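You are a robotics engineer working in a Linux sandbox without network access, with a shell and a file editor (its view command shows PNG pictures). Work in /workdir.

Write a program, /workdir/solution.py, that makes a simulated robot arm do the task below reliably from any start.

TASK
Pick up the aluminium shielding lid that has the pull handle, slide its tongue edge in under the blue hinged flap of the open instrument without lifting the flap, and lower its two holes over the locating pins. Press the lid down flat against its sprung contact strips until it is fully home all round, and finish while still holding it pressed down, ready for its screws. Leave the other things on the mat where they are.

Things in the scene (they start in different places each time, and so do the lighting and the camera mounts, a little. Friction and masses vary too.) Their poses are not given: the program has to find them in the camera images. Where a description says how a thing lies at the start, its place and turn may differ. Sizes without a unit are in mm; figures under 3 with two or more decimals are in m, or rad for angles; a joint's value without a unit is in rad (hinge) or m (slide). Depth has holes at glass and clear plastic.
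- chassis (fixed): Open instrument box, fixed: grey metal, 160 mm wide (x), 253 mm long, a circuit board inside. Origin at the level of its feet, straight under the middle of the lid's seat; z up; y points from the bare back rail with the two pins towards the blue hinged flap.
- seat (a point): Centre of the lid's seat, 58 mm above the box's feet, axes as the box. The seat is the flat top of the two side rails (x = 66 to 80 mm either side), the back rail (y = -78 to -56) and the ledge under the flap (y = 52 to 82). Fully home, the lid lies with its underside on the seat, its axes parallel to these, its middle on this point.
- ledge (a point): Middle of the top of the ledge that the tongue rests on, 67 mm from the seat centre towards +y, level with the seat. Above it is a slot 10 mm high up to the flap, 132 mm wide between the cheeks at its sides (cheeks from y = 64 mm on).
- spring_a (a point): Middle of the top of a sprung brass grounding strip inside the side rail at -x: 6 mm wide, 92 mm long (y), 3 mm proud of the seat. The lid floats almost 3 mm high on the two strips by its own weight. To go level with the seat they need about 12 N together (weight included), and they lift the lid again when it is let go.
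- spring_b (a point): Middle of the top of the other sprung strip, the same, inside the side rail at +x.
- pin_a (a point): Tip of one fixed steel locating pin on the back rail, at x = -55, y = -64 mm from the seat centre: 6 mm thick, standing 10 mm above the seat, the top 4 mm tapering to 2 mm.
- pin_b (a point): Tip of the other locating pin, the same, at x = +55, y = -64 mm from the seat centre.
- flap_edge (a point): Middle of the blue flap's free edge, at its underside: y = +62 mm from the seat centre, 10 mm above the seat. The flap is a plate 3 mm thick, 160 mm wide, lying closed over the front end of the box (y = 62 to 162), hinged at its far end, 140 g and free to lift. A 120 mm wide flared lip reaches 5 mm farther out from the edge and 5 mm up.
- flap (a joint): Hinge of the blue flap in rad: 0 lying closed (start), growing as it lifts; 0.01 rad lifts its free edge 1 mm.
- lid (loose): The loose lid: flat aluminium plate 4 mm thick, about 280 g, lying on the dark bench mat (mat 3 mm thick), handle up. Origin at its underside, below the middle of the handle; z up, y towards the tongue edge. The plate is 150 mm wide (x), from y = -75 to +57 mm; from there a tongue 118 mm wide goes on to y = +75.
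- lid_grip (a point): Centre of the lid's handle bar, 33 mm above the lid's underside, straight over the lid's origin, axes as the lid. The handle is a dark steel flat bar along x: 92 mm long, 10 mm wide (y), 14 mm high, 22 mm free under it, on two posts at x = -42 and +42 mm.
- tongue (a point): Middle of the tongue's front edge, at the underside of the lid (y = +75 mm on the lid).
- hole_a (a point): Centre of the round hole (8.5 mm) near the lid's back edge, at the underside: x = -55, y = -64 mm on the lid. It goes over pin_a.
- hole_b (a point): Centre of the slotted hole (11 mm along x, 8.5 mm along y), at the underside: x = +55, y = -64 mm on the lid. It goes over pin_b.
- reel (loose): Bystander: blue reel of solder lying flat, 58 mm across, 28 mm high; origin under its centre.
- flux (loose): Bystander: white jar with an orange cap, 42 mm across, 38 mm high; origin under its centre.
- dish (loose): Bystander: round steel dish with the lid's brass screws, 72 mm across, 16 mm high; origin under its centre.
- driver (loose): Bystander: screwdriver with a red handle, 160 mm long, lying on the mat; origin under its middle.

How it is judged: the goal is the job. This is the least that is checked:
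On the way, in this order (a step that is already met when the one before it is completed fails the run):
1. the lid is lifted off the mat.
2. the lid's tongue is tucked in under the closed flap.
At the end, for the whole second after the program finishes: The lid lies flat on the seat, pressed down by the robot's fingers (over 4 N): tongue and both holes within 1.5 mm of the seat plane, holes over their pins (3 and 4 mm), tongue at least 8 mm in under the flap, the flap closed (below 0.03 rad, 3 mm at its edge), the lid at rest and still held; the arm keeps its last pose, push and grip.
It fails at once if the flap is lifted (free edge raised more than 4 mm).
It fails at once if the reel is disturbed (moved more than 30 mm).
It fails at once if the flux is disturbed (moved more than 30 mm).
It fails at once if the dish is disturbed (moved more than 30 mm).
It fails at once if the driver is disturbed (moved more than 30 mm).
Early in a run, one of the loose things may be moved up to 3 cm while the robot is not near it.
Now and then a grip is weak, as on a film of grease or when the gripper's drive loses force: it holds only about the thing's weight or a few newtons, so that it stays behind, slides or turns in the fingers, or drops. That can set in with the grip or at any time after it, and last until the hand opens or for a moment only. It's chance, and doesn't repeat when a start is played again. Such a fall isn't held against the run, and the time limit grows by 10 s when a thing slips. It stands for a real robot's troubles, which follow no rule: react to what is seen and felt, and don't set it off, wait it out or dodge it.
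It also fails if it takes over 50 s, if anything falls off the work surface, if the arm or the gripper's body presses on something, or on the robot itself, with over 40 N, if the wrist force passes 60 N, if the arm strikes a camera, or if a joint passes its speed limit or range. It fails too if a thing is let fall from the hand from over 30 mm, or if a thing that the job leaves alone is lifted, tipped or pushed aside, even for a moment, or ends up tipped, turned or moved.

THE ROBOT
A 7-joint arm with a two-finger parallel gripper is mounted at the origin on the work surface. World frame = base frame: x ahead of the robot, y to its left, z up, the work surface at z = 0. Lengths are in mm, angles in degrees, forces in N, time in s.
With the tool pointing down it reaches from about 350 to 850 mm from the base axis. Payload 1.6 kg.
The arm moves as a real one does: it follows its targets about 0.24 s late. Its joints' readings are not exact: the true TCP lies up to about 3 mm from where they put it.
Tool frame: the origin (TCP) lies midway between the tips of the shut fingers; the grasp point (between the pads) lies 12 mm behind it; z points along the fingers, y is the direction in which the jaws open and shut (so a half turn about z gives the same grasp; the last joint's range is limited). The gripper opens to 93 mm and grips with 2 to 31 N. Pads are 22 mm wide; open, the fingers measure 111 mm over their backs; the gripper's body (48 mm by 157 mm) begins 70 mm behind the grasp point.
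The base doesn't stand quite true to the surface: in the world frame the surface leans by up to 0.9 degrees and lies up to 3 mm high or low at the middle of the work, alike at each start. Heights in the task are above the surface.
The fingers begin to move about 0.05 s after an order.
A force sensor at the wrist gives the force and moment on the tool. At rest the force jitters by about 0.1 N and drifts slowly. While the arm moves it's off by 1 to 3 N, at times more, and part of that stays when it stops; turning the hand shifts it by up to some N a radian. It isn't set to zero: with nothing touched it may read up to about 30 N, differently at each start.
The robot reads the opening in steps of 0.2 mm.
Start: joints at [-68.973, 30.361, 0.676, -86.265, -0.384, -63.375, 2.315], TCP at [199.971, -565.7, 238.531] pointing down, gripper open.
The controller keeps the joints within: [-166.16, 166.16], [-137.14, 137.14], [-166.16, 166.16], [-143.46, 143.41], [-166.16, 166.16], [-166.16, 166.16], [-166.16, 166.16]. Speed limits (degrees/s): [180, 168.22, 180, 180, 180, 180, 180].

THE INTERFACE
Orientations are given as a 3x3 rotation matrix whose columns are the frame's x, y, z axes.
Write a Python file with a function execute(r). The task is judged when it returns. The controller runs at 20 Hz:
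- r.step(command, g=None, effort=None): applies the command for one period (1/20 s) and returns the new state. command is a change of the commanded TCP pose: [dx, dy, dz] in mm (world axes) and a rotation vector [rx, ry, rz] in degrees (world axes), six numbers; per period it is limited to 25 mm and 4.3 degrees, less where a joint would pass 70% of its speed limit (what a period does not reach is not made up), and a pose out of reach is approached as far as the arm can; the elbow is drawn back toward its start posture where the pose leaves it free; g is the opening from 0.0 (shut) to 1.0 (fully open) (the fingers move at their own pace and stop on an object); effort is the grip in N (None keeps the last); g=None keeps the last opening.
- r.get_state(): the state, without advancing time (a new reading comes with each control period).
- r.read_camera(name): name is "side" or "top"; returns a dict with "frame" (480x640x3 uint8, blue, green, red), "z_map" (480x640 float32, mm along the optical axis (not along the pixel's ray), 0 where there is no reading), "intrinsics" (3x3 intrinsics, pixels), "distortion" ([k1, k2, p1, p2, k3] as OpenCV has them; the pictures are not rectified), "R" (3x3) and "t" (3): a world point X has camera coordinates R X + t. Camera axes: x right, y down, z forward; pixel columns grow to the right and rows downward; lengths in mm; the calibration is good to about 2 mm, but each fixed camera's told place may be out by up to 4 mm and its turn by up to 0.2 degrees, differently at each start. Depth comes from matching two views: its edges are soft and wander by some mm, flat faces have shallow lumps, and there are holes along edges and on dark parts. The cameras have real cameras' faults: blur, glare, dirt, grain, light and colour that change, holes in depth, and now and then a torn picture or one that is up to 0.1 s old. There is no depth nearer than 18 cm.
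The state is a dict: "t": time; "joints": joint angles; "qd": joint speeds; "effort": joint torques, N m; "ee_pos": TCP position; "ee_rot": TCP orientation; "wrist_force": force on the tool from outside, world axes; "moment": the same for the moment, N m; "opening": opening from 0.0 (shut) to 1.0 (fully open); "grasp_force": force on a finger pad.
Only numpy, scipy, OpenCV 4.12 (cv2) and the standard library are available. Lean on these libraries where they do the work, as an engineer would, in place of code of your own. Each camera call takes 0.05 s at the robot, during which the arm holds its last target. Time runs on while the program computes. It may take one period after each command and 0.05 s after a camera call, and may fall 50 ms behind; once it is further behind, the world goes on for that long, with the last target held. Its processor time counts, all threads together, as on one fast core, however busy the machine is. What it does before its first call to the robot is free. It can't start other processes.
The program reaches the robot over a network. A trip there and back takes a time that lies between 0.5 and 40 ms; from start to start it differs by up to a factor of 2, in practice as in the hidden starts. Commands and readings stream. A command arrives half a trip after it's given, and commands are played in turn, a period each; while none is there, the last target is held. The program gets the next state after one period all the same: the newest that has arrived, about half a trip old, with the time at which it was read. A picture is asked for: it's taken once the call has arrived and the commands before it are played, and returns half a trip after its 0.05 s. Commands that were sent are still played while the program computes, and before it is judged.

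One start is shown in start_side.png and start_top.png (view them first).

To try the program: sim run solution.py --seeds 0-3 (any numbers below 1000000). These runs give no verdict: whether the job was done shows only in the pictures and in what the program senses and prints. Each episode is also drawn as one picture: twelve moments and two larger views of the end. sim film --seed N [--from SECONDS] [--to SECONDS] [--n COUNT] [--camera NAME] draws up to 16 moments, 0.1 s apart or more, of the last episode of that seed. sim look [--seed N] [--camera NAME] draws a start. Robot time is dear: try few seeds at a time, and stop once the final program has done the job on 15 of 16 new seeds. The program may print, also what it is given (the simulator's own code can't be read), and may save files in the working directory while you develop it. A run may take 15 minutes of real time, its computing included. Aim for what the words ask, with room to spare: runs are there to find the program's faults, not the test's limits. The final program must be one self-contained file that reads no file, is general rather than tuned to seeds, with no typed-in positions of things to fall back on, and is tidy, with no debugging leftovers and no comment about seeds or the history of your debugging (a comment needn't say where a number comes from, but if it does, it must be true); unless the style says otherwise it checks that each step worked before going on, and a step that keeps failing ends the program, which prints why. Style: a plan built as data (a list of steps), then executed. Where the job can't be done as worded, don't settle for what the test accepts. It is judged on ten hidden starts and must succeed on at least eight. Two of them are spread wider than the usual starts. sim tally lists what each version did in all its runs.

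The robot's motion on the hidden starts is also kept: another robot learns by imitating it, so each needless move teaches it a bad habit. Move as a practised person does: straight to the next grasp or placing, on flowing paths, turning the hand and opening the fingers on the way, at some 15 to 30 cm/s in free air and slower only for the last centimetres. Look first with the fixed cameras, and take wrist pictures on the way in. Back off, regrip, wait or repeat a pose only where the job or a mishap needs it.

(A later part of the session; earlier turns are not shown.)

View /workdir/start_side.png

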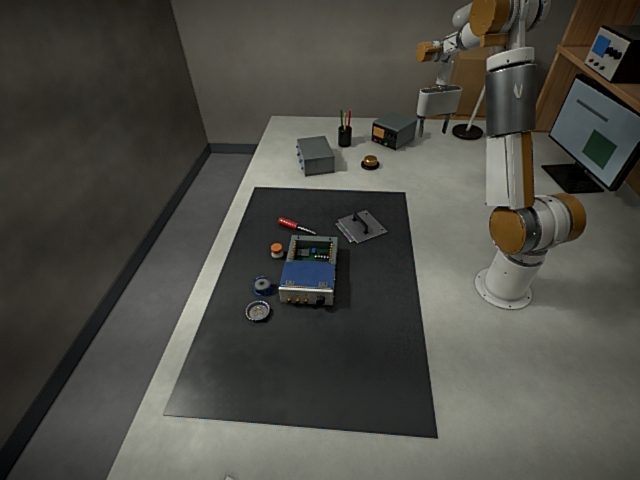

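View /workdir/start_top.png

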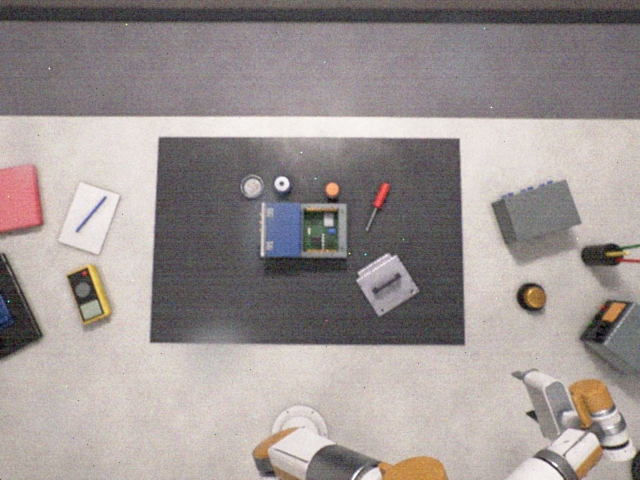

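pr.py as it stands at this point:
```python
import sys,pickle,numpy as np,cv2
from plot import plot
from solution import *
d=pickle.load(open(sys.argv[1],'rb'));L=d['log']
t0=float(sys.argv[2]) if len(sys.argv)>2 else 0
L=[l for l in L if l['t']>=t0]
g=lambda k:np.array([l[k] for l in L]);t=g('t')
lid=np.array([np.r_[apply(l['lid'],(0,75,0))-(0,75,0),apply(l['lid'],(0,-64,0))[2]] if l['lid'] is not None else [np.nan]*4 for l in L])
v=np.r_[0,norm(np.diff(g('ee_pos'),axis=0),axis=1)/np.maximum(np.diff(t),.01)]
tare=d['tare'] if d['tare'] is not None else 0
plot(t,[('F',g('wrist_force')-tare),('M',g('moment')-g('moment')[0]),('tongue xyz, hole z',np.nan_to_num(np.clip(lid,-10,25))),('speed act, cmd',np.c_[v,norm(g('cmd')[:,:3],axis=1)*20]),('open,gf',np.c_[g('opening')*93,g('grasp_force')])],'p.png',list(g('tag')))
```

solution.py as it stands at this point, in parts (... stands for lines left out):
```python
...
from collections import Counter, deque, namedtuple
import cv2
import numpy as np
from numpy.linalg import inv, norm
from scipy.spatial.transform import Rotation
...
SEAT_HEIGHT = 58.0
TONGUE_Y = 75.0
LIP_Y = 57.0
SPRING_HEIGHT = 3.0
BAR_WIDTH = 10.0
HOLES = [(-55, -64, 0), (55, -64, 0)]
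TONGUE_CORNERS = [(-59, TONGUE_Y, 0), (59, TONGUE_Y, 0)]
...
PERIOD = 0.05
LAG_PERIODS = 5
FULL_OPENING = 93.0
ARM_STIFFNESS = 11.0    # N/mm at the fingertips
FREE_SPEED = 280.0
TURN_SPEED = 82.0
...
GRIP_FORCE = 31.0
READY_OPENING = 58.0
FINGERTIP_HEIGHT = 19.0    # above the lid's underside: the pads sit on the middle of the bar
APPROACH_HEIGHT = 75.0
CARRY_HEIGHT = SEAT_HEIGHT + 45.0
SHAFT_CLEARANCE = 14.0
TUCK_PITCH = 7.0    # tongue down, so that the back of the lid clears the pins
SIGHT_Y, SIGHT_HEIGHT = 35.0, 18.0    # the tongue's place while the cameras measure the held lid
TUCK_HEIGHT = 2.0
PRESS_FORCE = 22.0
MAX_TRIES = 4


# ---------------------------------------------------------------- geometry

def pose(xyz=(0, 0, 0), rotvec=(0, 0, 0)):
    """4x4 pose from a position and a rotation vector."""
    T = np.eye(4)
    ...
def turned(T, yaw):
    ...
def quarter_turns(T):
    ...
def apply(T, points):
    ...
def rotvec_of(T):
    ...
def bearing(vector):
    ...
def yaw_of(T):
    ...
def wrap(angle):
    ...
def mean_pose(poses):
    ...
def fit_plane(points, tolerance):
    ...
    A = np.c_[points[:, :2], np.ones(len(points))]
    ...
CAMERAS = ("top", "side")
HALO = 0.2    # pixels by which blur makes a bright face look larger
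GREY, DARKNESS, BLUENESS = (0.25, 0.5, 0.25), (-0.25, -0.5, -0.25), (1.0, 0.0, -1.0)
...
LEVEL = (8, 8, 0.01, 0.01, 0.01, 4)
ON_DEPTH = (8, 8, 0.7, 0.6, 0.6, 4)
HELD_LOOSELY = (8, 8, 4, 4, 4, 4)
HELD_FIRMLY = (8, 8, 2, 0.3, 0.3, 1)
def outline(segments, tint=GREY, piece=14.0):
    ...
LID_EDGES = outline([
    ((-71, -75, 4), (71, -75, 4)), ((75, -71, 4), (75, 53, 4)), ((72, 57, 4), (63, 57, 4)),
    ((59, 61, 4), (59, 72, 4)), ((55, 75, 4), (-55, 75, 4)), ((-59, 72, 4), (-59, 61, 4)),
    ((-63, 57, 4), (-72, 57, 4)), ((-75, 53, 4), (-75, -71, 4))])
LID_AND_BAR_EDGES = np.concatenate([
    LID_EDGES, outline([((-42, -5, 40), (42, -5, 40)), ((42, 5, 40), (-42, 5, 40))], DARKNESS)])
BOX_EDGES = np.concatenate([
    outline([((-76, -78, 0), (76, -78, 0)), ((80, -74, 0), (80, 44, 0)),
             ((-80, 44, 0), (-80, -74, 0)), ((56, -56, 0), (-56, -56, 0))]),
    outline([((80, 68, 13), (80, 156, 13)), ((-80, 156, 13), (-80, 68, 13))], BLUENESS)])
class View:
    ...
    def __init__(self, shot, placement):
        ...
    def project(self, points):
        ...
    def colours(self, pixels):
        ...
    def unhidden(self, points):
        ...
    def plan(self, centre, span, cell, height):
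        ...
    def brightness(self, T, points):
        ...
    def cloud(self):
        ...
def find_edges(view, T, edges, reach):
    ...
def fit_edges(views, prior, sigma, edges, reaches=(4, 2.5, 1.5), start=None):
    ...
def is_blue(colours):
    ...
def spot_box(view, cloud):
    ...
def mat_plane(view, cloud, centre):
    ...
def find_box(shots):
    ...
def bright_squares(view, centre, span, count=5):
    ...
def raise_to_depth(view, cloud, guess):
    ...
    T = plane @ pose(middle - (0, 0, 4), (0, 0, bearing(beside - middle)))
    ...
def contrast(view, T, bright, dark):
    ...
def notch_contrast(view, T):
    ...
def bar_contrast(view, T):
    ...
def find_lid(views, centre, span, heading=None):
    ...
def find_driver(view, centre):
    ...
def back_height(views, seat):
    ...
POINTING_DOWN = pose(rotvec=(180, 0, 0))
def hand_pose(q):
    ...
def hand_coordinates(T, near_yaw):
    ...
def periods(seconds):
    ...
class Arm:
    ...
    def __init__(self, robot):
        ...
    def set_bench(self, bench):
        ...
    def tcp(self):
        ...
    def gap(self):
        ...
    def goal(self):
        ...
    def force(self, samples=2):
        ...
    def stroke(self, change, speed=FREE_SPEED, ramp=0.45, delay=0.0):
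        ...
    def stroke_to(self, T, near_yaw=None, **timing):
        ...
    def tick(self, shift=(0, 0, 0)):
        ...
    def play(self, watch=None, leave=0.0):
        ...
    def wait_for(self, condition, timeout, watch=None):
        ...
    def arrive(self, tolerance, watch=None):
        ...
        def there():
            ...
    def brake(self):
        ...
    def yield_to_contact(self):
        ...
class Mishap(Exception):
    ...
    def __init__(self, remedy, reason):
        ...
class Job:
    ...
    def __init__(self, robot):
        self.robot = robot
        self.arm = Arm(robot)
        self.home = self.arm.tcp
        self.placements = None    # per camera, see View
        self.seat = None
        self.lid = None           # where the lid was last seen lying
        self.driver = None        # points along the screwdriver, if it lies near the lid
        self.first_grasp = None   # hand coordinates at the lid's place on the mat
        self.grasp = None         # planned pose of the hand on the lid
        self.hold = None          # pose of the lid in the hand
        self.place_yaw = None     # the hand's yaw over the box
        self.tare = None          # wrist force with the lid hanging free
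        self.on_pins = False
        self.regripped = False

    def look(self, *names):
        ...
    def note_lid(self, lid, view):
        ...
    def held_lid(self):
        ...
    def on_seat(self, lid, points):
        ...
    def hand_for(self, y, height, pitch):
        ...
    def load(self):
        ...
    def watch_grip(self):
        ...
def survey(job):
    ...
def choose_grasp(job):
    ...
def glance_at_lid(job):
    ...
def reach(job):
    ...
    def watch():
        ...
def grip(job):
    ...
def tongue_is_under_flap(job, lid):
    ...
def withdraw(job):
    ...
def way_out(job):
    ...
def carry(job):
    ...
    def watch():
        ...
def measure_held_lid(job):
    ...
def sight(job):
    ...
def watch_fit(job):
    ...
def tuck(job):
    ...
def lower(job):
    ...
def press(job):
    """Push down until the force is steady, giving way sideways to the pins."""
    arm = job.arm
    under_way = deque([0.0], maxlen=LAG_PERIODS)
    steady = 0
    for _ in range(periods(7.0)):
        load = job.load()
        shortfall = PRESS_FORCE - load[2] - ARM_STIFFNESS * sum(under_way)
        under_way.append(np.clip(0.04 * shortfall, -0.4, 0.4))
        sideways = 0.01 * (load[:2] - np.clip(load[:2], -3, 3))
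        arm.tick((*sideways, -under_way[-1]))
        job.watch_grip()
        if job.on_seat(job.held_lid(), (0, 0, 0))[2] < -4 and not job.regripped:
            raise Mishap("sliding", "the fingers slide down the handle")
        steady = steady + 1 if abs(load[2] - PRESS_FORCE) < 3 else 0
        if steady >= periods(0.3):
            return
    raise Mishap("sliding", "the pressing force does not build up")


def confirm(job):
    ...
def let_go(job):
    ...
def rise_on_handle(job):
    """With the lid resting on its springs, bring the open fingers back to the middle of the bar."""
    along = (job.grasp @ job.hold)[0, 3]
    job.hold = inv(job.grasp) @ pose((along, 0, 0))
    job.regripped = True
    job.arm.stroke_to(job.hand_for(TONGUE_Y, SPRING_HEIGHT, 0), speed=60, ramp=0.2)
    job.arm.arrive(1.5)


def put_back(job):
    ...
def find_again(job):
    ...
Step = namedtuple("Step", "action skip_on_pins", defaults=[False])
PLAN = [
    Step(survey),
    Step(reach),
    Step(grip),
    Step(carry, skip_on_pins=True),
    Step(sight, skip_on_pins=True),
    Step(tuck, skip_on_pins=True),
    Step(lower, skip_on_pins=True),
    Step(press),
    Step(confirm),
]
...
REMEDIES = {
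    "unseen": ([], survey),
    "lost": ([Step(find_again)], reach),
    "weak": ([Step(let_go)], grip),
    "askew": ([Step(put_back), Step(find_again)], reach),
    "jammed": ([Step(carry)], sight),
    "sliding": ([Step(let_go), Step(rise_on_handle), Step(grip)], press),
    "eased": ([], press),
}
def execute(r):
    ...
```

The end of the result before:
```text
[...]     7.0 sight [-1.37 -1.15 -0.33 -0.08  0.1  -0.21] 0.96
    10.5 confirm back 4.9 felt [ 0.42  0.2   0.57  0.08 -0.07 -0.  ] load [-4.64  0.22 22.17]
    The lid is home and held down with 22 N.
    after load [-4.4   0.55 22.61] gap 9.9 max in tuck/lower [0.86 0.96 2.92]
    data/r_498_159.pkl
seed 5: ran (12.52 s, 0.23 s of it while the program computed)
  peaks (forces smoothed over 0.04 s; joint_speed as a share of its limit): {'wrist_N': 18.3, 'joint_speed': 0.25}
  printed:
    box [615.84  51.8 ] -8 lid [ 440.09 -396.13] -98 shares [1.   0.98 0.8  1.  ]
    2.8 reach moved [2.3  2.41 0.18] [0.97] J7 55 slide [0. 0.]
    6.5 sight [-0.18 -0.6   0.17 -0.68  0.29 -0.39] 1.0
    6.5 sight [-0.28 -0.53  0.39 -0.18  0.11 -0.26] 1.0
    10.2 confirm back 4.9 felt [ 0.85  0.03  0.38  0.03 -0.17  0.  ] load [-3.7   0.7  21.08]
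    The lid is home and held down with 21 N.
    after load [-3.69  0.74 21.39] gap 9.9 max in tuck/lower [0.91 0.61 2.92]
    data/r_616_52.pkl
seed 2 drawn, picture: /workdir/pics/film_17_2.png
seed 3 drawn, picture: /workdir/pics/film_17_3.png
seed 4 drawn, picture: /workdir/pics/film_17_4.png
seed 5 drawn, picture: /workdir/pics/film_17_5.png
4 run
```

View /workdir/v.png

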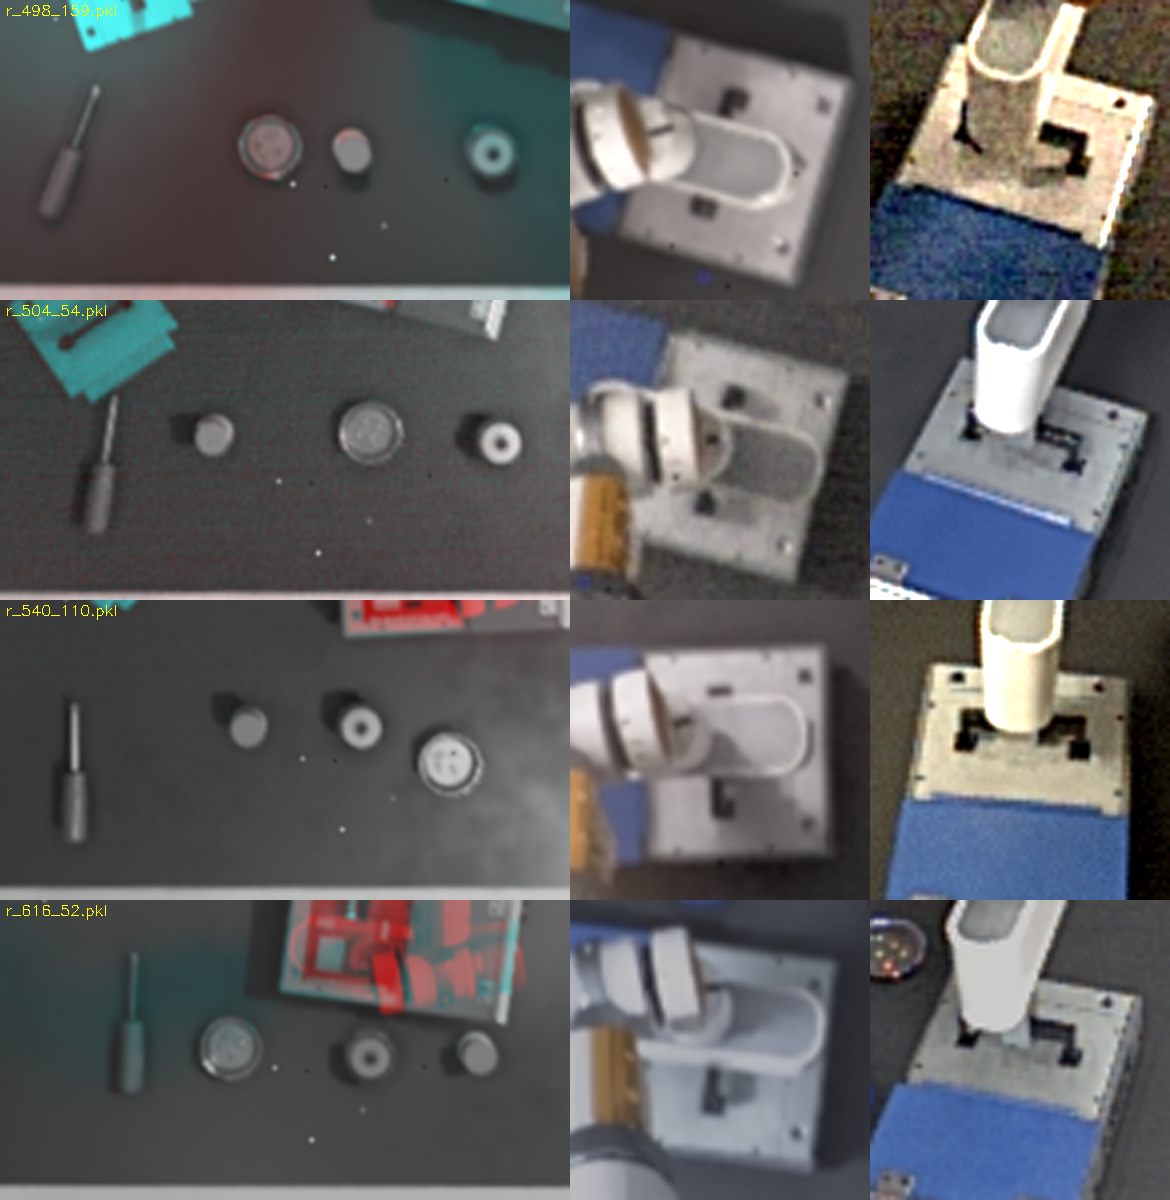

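```bash
cd /workdir; cat > knee.py <<'E'
import sys,pickle
from solution import *
np.set_printoptions(precision=2,suppress=True,linewidth=200)
for f in sys.argv[1:]:
    d=pickle.load(open(f,'rb'));L=[l for l in d['log'] if l['tag'] in('lower','press')][-60:]
    F=np.array([l['wrist_force']-d['tare'] for l in L]);z=np.array([l['lid'][2,3] for l in L])
    print(f,'z at 2,6,10,12,14,17,20 N:',np.array([z[np.argmax(F[:,2]>k)] for k in(2,6,10,12,14,17,20)])-z[-1],'end',z[-1].round(2))
E
python3 knee.py data/r_*
cat > fault.py <<'E'

def FAULT(s,g,e):
    j=s.job
    if j is None or j.seat is None: return g,e
    kind,tag,n=CASES[min(CASES,key=lambda k:np.hypot(k[0]-j.seat[0,3],k[1]-j.seat[1,3]))]
    st=getattr(s,'fs',0)
    if st==0 and sum(l['tag']==tag for l in s.log)>=n and s.tag==tag: st=1; s.f0=len(s.log); print('INJECT',kind,tag,s.log[-1]['t'])
    if st==1 and g>0: st=2
    s.fs=st
    if st==1:
        if kind=='weak': return g,2.0
        if kind=='drop' and len(s.log)-s.f0<4: return 0.22,e
    return g,e
E
(cat solution.py dev_tail.py fault.py; echo "CASES={(534,-19):('weak','carry',2),(540,110):('drop','carry',34),(498,159):('drop','tuck',19),(616,52):('weak','lower',5),(504,54):('weak','carry',25)}") > devf.py; rm data/r_*; sim run devf.py --seeds 0,3,4,5
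```

```text
data/r_498_159.pkl z at 2,6,10,12,14,17,20 N: [5.1  2.04 0.55 0.12 0.04 0.02 0.01] end 0.57
data/r_504_54.pkl z at 2,6,10,12,14,17,20 N: [2.94 2.3  0.81 0.37 0.14 0.02 0.  ] end -1.31
data/r_540_110.pkl z at 2,6,10,12,14,17,20 N: [4.76 1.98 0.83 0.1  0.02 0.01 0.  ] end 0.17
data/r_616_52.pkl z at 2,6,10,12,14,17,20 N: [4.5  2.03 0.71 0.23 0.05 0.01 0.  ] end 0.38
seed 0: ran (18.31 s, 0.09 s of it while the program computed)
  peaks (forces smoothed over 0.04 s; joint_speed as a share of its limit): {'wrist_N': 25.38, 'joint_speed': 0.52}
  printed:
    box [534.46 -19.54] -17 lid [ 521.59 -358.34] 86 shares [0.87 1.   0.88 1.  ]
    3.4 reach moved [-0.16 -0.69  0.07] [0.97] J7 -101 slide [-0. -0.]
    INJECT weak carry 3.8333
    6.7 sight [-1.92  0.98 -0.43 -0.62  0.46 -0.33] 0.98
    6.7 sight [-2.04  0.99 -0.21 -0.21  0.15 -0.23] 0.98
    10.4 s, press: the fingers slide down the handle
    16.0 confirm back 4.4 felt [ -0.02  -0.08 -10.65  -0.02   0.01   0.  ] load [-4.29  2.99 23.01]
    The lid is home and held down with 23 N.
    after load [-5.27  3.47 27.18] gap 9.4 max in tuck/lower [0.49 0.79 1.62]
    data/r_534_-20.pkl
seed 3: ran (21.28 s, 0.1 s of it while the program computed)
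  peaks (forces smoothed over 0.04 s; joint_speed as a share of its limit): {'wrist_N': 19.07, 'joint_speed': 0.21}
  printed:
    box [540.05 110.26] 3 lid [ 506.34 -242.39] -38 shares [1.  1.  0.9 1. ]
    3.2 reach moved [20.83  5.63  0.06] [0.97] J7 19 slide [0. 0.]
    INJECT drop carry 5.2333
    5.6 s, carry: the lid slipped out of the fingers
    7.6 found [  -9.01 -170.6   -58.     -0.      0.      0.9 ] False [1.]
    9.7 reach moved [0. 0. 0.] [] J7 -8 slide [-0. -0.]
    12.2 sight [-0.34 -2.3  -1.93 -1.03 -0.02 -0.44] 0.96
    12.2 sight [-0.25 -2.25 -1.8  -0.29 -0.   -0.41] 0.96
    15.9 s, press: the fingers slide down the handle
    19.0 confirm back 3.6 felt [ 0.82 -0.2  -0.12 -0.02 -0.11  0.  ] load [-4.57  0.46 21.12]
    The lid is home and held down with 21 N.
    after load [-4.41  0.37 21.78] gap 9.9 max in tuck/lower [0.77 0.77 0.99]
    data/r_540_110.pkl
seed 4: ran (16.5 s, 0.11 s of it while the program computed)
  peaks (forces smoothed over 0.04 s; joint_speed as a share of its limit): {'wrist_N': 20.04, 'joint_speed': 0.31}
  printed:
    box [498.05 158.73] -15 lid [ 551.08 -217.99] 19 shares [1.   0.72 1.   1.  ]
    3.4 reach moved [ 3.82 -0.05  0.11] [1.] J7 -28 slide [-0. -0.]
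    6.8 sight [-1.4  -1.53 -0.8  -0.23  0.34 -0.3 ] 0.94
    6.8 sight [-1.43 -1.53 -0.72 -0.12  0.11 -0.27] 0.96
    INJECT drop tuck 7.7833
    8.4 s, lower: the lid caught on the way in
    10.7 sight [-0.78  1.54 -5.35  1.9   0.4  -0.09] 0.96
    10.7 sight [-0.87  1.29 -4.78  0.43 -0.09 -0.21] 0.96
    10.7 sight [ 0.13 -0.04 -0.9   1.39  0.37  0.16] 0.96
    10.7 sight [ 0.08 -0.26 -0.8   0.33 -0.08  0.03] 0.96
    14.2 confirm back 3.8 felt [ 0.45  0.29 -0.17  0.09 -0.08  0.  ] load [-3.75  1.02 21.85]
    The lid is home and held down with 22 N.
    after load [-3.82  0.92 22.31] gap 9.9 max in tuck/lower [1.54 1.32 8.44]
    data/r_498_159.pkl
seed 5: ran (20.17 s, 0.12 s of it while the program computed)
  peaks (forces smoothed over 0.04 s; joint_speed as a share of its limit): {'wrist_N': 18.29, 'joint_speed': 0.25}
  printed:
    box [615.86  51.69] -7 lid [ 440.11 -396.24] -98 shares [1.   0.98 0.8  1.  ]
    2.7 reach moved [2.38 2.34 0.24] [1.] J7 55 slide [0. 0.]
    6.4 sight [-0.39 -0.6   0.09 -0.54  0.33 -0.32] 1.0
    6.4 sight [-0.48 -0.56  0.31 -0.16  0.1  -0.21] 1.0
    INJECT weak lower 7.7333
    10.0 s, press: the fingers slide down the handle
    17.9 confirm back 3.9 felt [  0.02  -0.12 -16.82  -0.02  -0.04   0.01] load [-3.8  -1.41 20.84]
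    The lid is home and held down with 21 N.
    after load [-3.24 -1.25 21.48] gap 8.9 max in tuck/lower [0.9  0.55 1.04]
    data/r_616_52.pkl
seed 0 drawn, picture: /workdir/pics/film_21_0.png
seed 3 drawn, picture: /workdir/pics/film_21_3.png
seed 4 drawn, picture: /workdir/pics/film_21_4.png
seed 5 drawn, picture: /workdir/pics/film_21_5.png
4 run
```

```bash
cd /workdir; python3 pr.py data/r_534_-20.pkl 8; mv p.png p1.png; python3 pr.py data/r_540_110.pkl 13;mv p.png p2.png; python3 pr.py data/r_616_52.pkl 8; python3 -c "
import cv2,numpy as np
o=[]
for f in('p1.png','p2.png','p.png'):
    a=cv2.imread(f);o+=[a[:220],a[440:660],a[880:]]
cv2.imwrite('p.png',np.vstack(o))"
```

View /workdir/p.png

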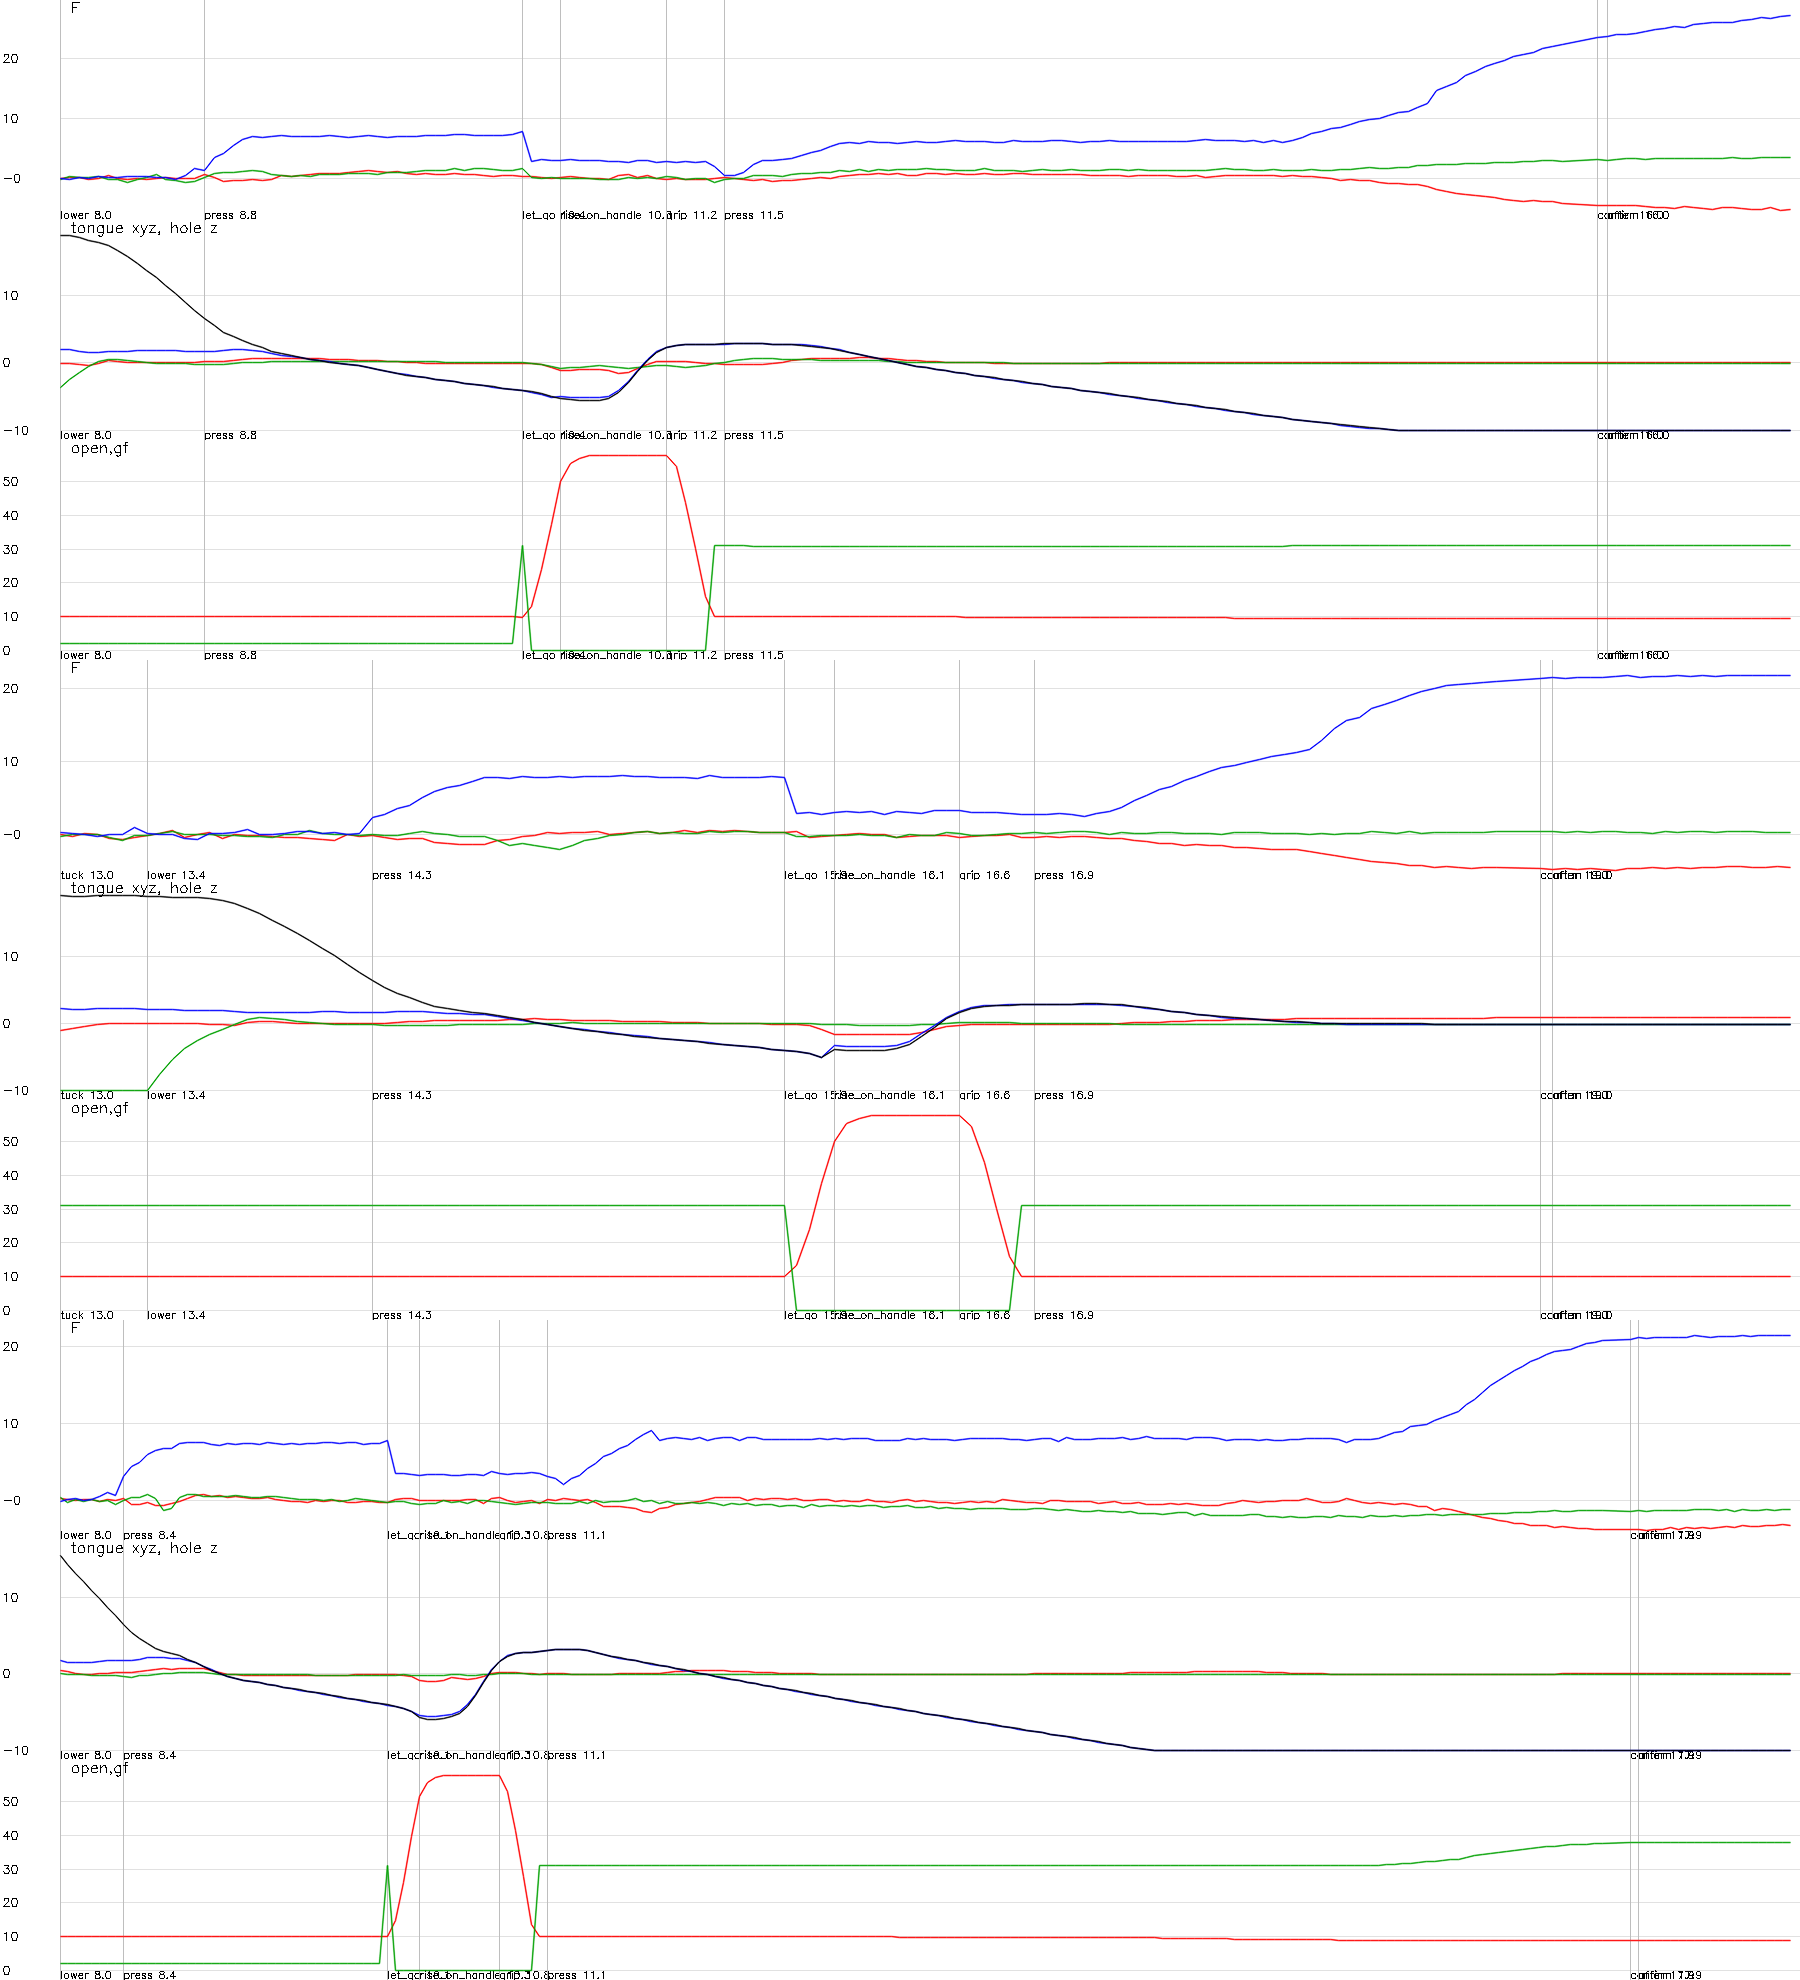

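```bash
cd /workdir; python3 - <<'E'
s=open('solution.py').read()
def rep(a,b):
    global s
    assert s.count(a)==1,(s.count(a),a)
    s=s.replace(a,b)
rep("self.regripped = False","self.regrips = 0")
rep("job.regripped = True","job.regrips += 1")
rep("< -4 and not job.regripped:","< -4 and job.regrips < MAX_REGRIPS:")
rep("MAX_TRIES = 4\n","MAX_REGRIPS = 2    # after these, fingers that slide on the handle press on until they bear on the lid\nMAX_TRIES = 4\n")
rep('''    steady = 0
''','''    recent = deque([0.0], maxlen=periods(0.3))
''')
rep('''        steady = steady + 1 if abs(load[2] - PRESS_FORCE) < 3 else 0
        if steady >= periods(0.3):
''','''        recent.append(load[2])
        if abs(load[2] - PRESS_FORCE) < 3 and np.ptp(recent) < 1.2:
''')
rep("periods(7.0)","periods(9.0)")
open('solution.py','w').write(s)
E
sed -i "s/if kind=='drop' and len(s.log)-s.f0<4: return 0.22,e/if kind=='drop' and len(s.log)-s.f0<8: return 0.3,e\n        if kind=='slide' and len(s.log)-s.f0<1: return 0.125,e/" fault.py
(cat solution.py dev_tail.py fault.py; echo "CASES={(534,-19):('drop','carry',2),(540,110):('drop','carry',40),(498,159):('drop','carry',52),(616,52):('slide','carry',25),(504,54):('weak','carry',25)}") > devf.py; rm data/r_*; sim run devf.py --seeds 0,3,4,5
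```

```text
seed 0: ran (15.96 s, 0.11 s of it while the program computed)
  peaks (forces smoothed over 0.04 s; joint_speed as a share of its limit): {'wrist_N': 19.27, 'joint_speed': 0.54}
  printed:
    box [534.46 -19.54] -17 lid [ 521.59 -358.34] 86 shares [0.87 1.   0.88 1.  ]
    3.5 reach moved [-0.2  -0.68  0.05] [1.] J7 -101 slide [-0. -0.]
    INJECT drop carry 3.85
    4.5 s, carry: the lid slipped out of the fingers
    5.1 found [  86.35 -327.95  -58.     -0.     -0.    102.24] False [0.88]
    6.7 reach moved [0. 0. 0.] [] J7 -111 slide [-0. -0.]
    9.9 sight [-2.82  0.96 -0.2  -0.71  0.51 -0.24] 1.0
    9.9 sight [-2.94  1.04  0.03 -0.24  0.16 -0.04] 0.98
    13.6 confirm back 4.2 felt [ 0.67  0.01  0.43  0.02 -0.11  0.  ] load [-4.46  1.57 21.22]
    The lid is home and held down with 21 N.
    after load [-4.56  1.69 21.55] gap 9.9 max in tuck/lower [0.66 0.62 3.28]
    data/r_534_-20.pkl
seed 3: ran (18.64 s, 0.11 s of it while the program computed)
  peaks (forces smoothed over 0.04 s; joint_speed as a share of its limit): {'wrist_N': 19.92, 'joint_speed': 0.19}
  printed:
    box [540.05 110.26] 3 lid [ 506.34 -242.39] -38 shares [1.  1.  0.9 1. ]
    3.2 reach moved [20.85  5.74  0.1 ] [0.97] J7 19 slide [0. 0.]
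    INJECT drop carry 5.5417
    6.1 s, carry: the lid slipped out of the fingers
    8.1 found [ -2.36 -53.29   8.15  -5.98   0.3   -2.13] False [0.89]
    10.5 reach moved [0. 0. 0.] [] J7 15 slide [0. 0.]
    12.5 sight [-0.58 -1.63 -0.32 -0.35 -0.15 -0.4 ] 0.93
    12.5 sight [-0.56 -1.62 -0.27 -0.1  -0.03 -0.39] 0.93
    16.3 confirm back 3.2 felt [ 0.72  0.03 -0.03  0.04 -0.14  0.03] load [-3.51  1.08 21.99]
    The lid is home and held down with 22 N.
    after load [-3.76  0.89 22.44] gap 9.9 max in tuck/lower [0.75 0.74 1.23]
    data/r_540_110.pkl
seed 4: ran (19.99 s, 0.13 s of it while the program computed)
  peaks (forces smoothed over 0.04 s; joint_speed as a share of its limit): {'wrist_N': 20.45, 'joint_speed': 0.31}
  printed:
    box [498.05 158.73] -15 lid [ 551.08 -217.99] 19 shares [1.   0.72 1.   1.  ]
    3.4 reach moved [ 3.73 -0.06  0.21] [1.] J7 -28 slide [-0. -0.]
    INJECT drop carry 6.275
    7.3 sight [ -2.38  -1.15 -20.99   1.35   0.36  -0.78] 0.9
    7.3 sight [ -2.51  -1.55 -19.05   0.09  -0.04  -0.81] 0.85
    7.3 sight [ 0.37  1.61 -0.08  2.04  0.53  0.41] 0.96
    7.3 sight [ 0.28  0.16  0.22  0.04  0.06 -0.04] 0.96
    7.3 sight [ 0.3   0.16  0.22  0.01 -0.   -0.04] 0.96
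    7.3 s, sight: the lid has shifted too far in the fingers
    7.7 s, put_back: the lid slipped out of the fingers
    9.6 found [ -1.72 -44.91   8.24  -5.26   0.04  -0.53] False [0.9]
    12.0 reach moved [0. 0. 0.] [] J7 35 slide [0. 0.]
    14.0 sight [-0.23 -1.42 -0.39 -0.1   0.37 -0.26] 0.96
    14.0 sight [-0.25 -1.42 -0.29 -0.07  0.08 -0.24] 0.96
    17.7 confirm back 4.3 felt [ 0.4   0.3   0.54  0.09 -0.09  0.01] load [-4.02  0.85 21.78]
    The lid is home and held down with 22 N.
    after load [-4.49  0.75 22.44] gap 9.9 max in tuck/lower [1.07 0.75 2.51]
    data/r_498_159.pkl
seed 5: ran (15.82 s, 0.11 s of it while the program computed)
  peaks (forces smoothed over 0.04 s; joint_speed as a share of its limit): {'wrist_N': 18.76, 'joint_speed': 0.25}
  printed:
    box [615.86  51.69] -7 lid [ 440.11 -396.24] -98 shares [1.   0.98 0.8  1.  ]
    2.6 reach moved [2.22 2.36 0.16] [1.] J7 55 slide [0. 0.]
    INJECT slide carry 4.1833
    4.4 s, carry: the lid slipped out of the fingers
    5.0 found [ -74.52 -319.27  -58.      0.     -0.    -56.84] False [1.]
    6.7 reach moved [ 0.  0. -0.] [] J7 40 slide [-0.  0.]
    9.7 sight [ 1.86 -0.61 -0.07 -0.6   0.52 -0.28] 1.0
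    9.7 sight [ 1.76 -0.56  0.19 -0.17  0.15 -0.13] 1.0
    13.5 confirm back 3.9 felt [ 0.89  0.03  0.58  0.04 -0.18  0.  ] load [-3.86  0.64 21.46]
    The lid is home and held down with 21 N.
    after load [-3.91  0.61 21.53] gap 9.9 max in tuck/lower [0.7  0.64 2.85]
    data/r_616_52.pkl
seed 0 drawn, picture: /workdir/pics/film_25_0.png
seed 3 drawn, picture: /workdir/pics/film_25_3.png
seed 4 drawn, picture: /workdir/pics/film_25_4.png
seed 5 drawn, picture: /workdir/pics/film_25_5.png
4 run
```

```bash
cd /workdir; cat > fault2.py <<'E'

_cg=choose_grasp
def choose_grasp(job):
    y=_cg(job)
    return y-360 if y>140 else y
_sight=sight
def sight2(job):
    _sight(job)
    if abs(job.seat[0,3]-616)<5 and not hasattr(job,'once'):
        job.once=1; raise Mishap('askew','INJECTED')
sight2.__name__='sight'
PLAN[4]=Step(sight2,True); REMEDIES['jammed']=([Step(carry)],sight2)
E
(cat solution.py dev_tail.py fault.py fault2.py; echo "CASES={(537,60):('none','carry',2),(540,110):('drop','carry',36),(616,52):('none','carry',25)}") > devf.py; rm data/r_*; sim run devf.py --seeds 1,3,5
```

```text
seed 1: ran (14.32 s)
  peaks (forces smoothed over 0.04 s; joint_speed as a share of its limit): {'wrist_N': 19.56, 'joint_speed': 0.53}
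  printed:
    box [536.52  60.17] 15 lid [ 550.38 -287.88] 150 shares [1.   1.   0.88 1.  ]
    3.1 reach moved [ 1.4  -0.56  0.09] [1.] J7 163 slide [ 0. -0.]
    INJECT none carry 3.5333
    7.8 sight [-7.6   4.11 -0.25  0.04 -1.17 -0.34] 0.99
    7.8 sight [-7.59  4.03 -0.08 -0.11 -0.2  -0.32] 1.0
    12.0 confirm back 3.5 felt [ 1.14 -0.57 -0.52 -0.07 -0.18 -0.01] load [-4.16  0.62 21.84]
    The lid is home and held down with 22 N.
    after load [-4.07  0.64 21.87] gap 9.9 max in tuck/lower [0.61 0.6  1.77]
    data/r_537_60.pkl
seed 3: ran (18.48 s)
  peaks (forces smoothed over 0.04 s; joint_speed as a share of its limit): {'wrist_N': 19.97, 'joint_speed': 0.22}
  printed:
    box [540.05 110.26] 3 lid [ 506.34 -242.39] -38 shares [1.  1.  0.9 1. ]
    3.1 reach moved [20.81  5.58  0.05] [0.97] J7 19 slide [0. 0.]
    INJECT drop carry 5.2333
    5.8 s, carry: the lid slipped out of the fingers
    7.8 found [  -0.92 -198.03  -58.     -0.      0.      2.62] False [1.]
    9.9 reach moved [ 0. -0.  0.] [] J7 -12 slide [-0. -0.]
    12.4 sight [-0.3  -2.07 -1.78 -0.96  0.11 -0.37] 0.93
    12.4 sight [-0.24 -2.03 -1.6  -0.28  0.02 -0.34] 0.93
    16.2 confirm back 2.9 felt [ 0.67 -0.04  0.01  0.03 -0.13  0.01] load [-3.62  0.79 21.81]
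    The lid is home and held down with 22 N.
    after load [-3.96  0.67 22.45] gap 9.9 max in tuck/lower [0.79 0.83 1.57]
    data/r_540_110.pkl
seed 5: ran (23.65 s, 0.06 s of it while the program computed)
  peaks (forces smoothed over 0.04 s; joint_speed as a share of its limit): {'wrist_N': 18.47, 'joint_speed': 0.25}
  printed:
    box [615.86  51.69] -7 lid [ 440.11 -396.24] -98 shares [1.   0.98 0.8  1.  ]
    2.6 reach moved [2.35 2.3  0.21] [1.] J7 55 slide [0. 0.]
    INJECT none carry 4.1917
    6.3 sight [-0.4  -0.62  0.04 -0.59  0.27 -0.3 ] 1.0
    6.3 sight [-0.47 -0.58  0.24 -0.16  0.09 -0.19] 1.0
    6.3 s, sight: INJECTED
    12.3 found [-117.08 -466.36  -58.      0.     -0.    -91.42] False [1.]
    13.8 reach moved [ 0.  0. -0.] [] J7 57 slide [0. 0.]
    17.5 sight [ 2.55 -0.15 -0.15 -0.59  0.38 -0.31] 1.0
    17.5 sight [ 2.48 -0.12 -0.01 -0.18  0.13 -0.18] 1.0
    21.3 confirm back 3.5 felt [ 0.85  0.04  0.18  0.02 -0.17  0.  ] load [-3.65  0.86 21.3 ]
    The lid is home and held down with 21 N.
    after load [-3.9   0.85 21.29] gap 9.9 max in tuck/lower [0.91 0.85 1.51]
    data/r_616_52.pkl
seed 1 drawn, picture: /workdir/pics/film_28_1.png
seed 3 drawn, picture: /workdir/pics/film_28_3.png
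seed 5 drawn, picture: /workdir/pics/film_28_5.png
3 run
```

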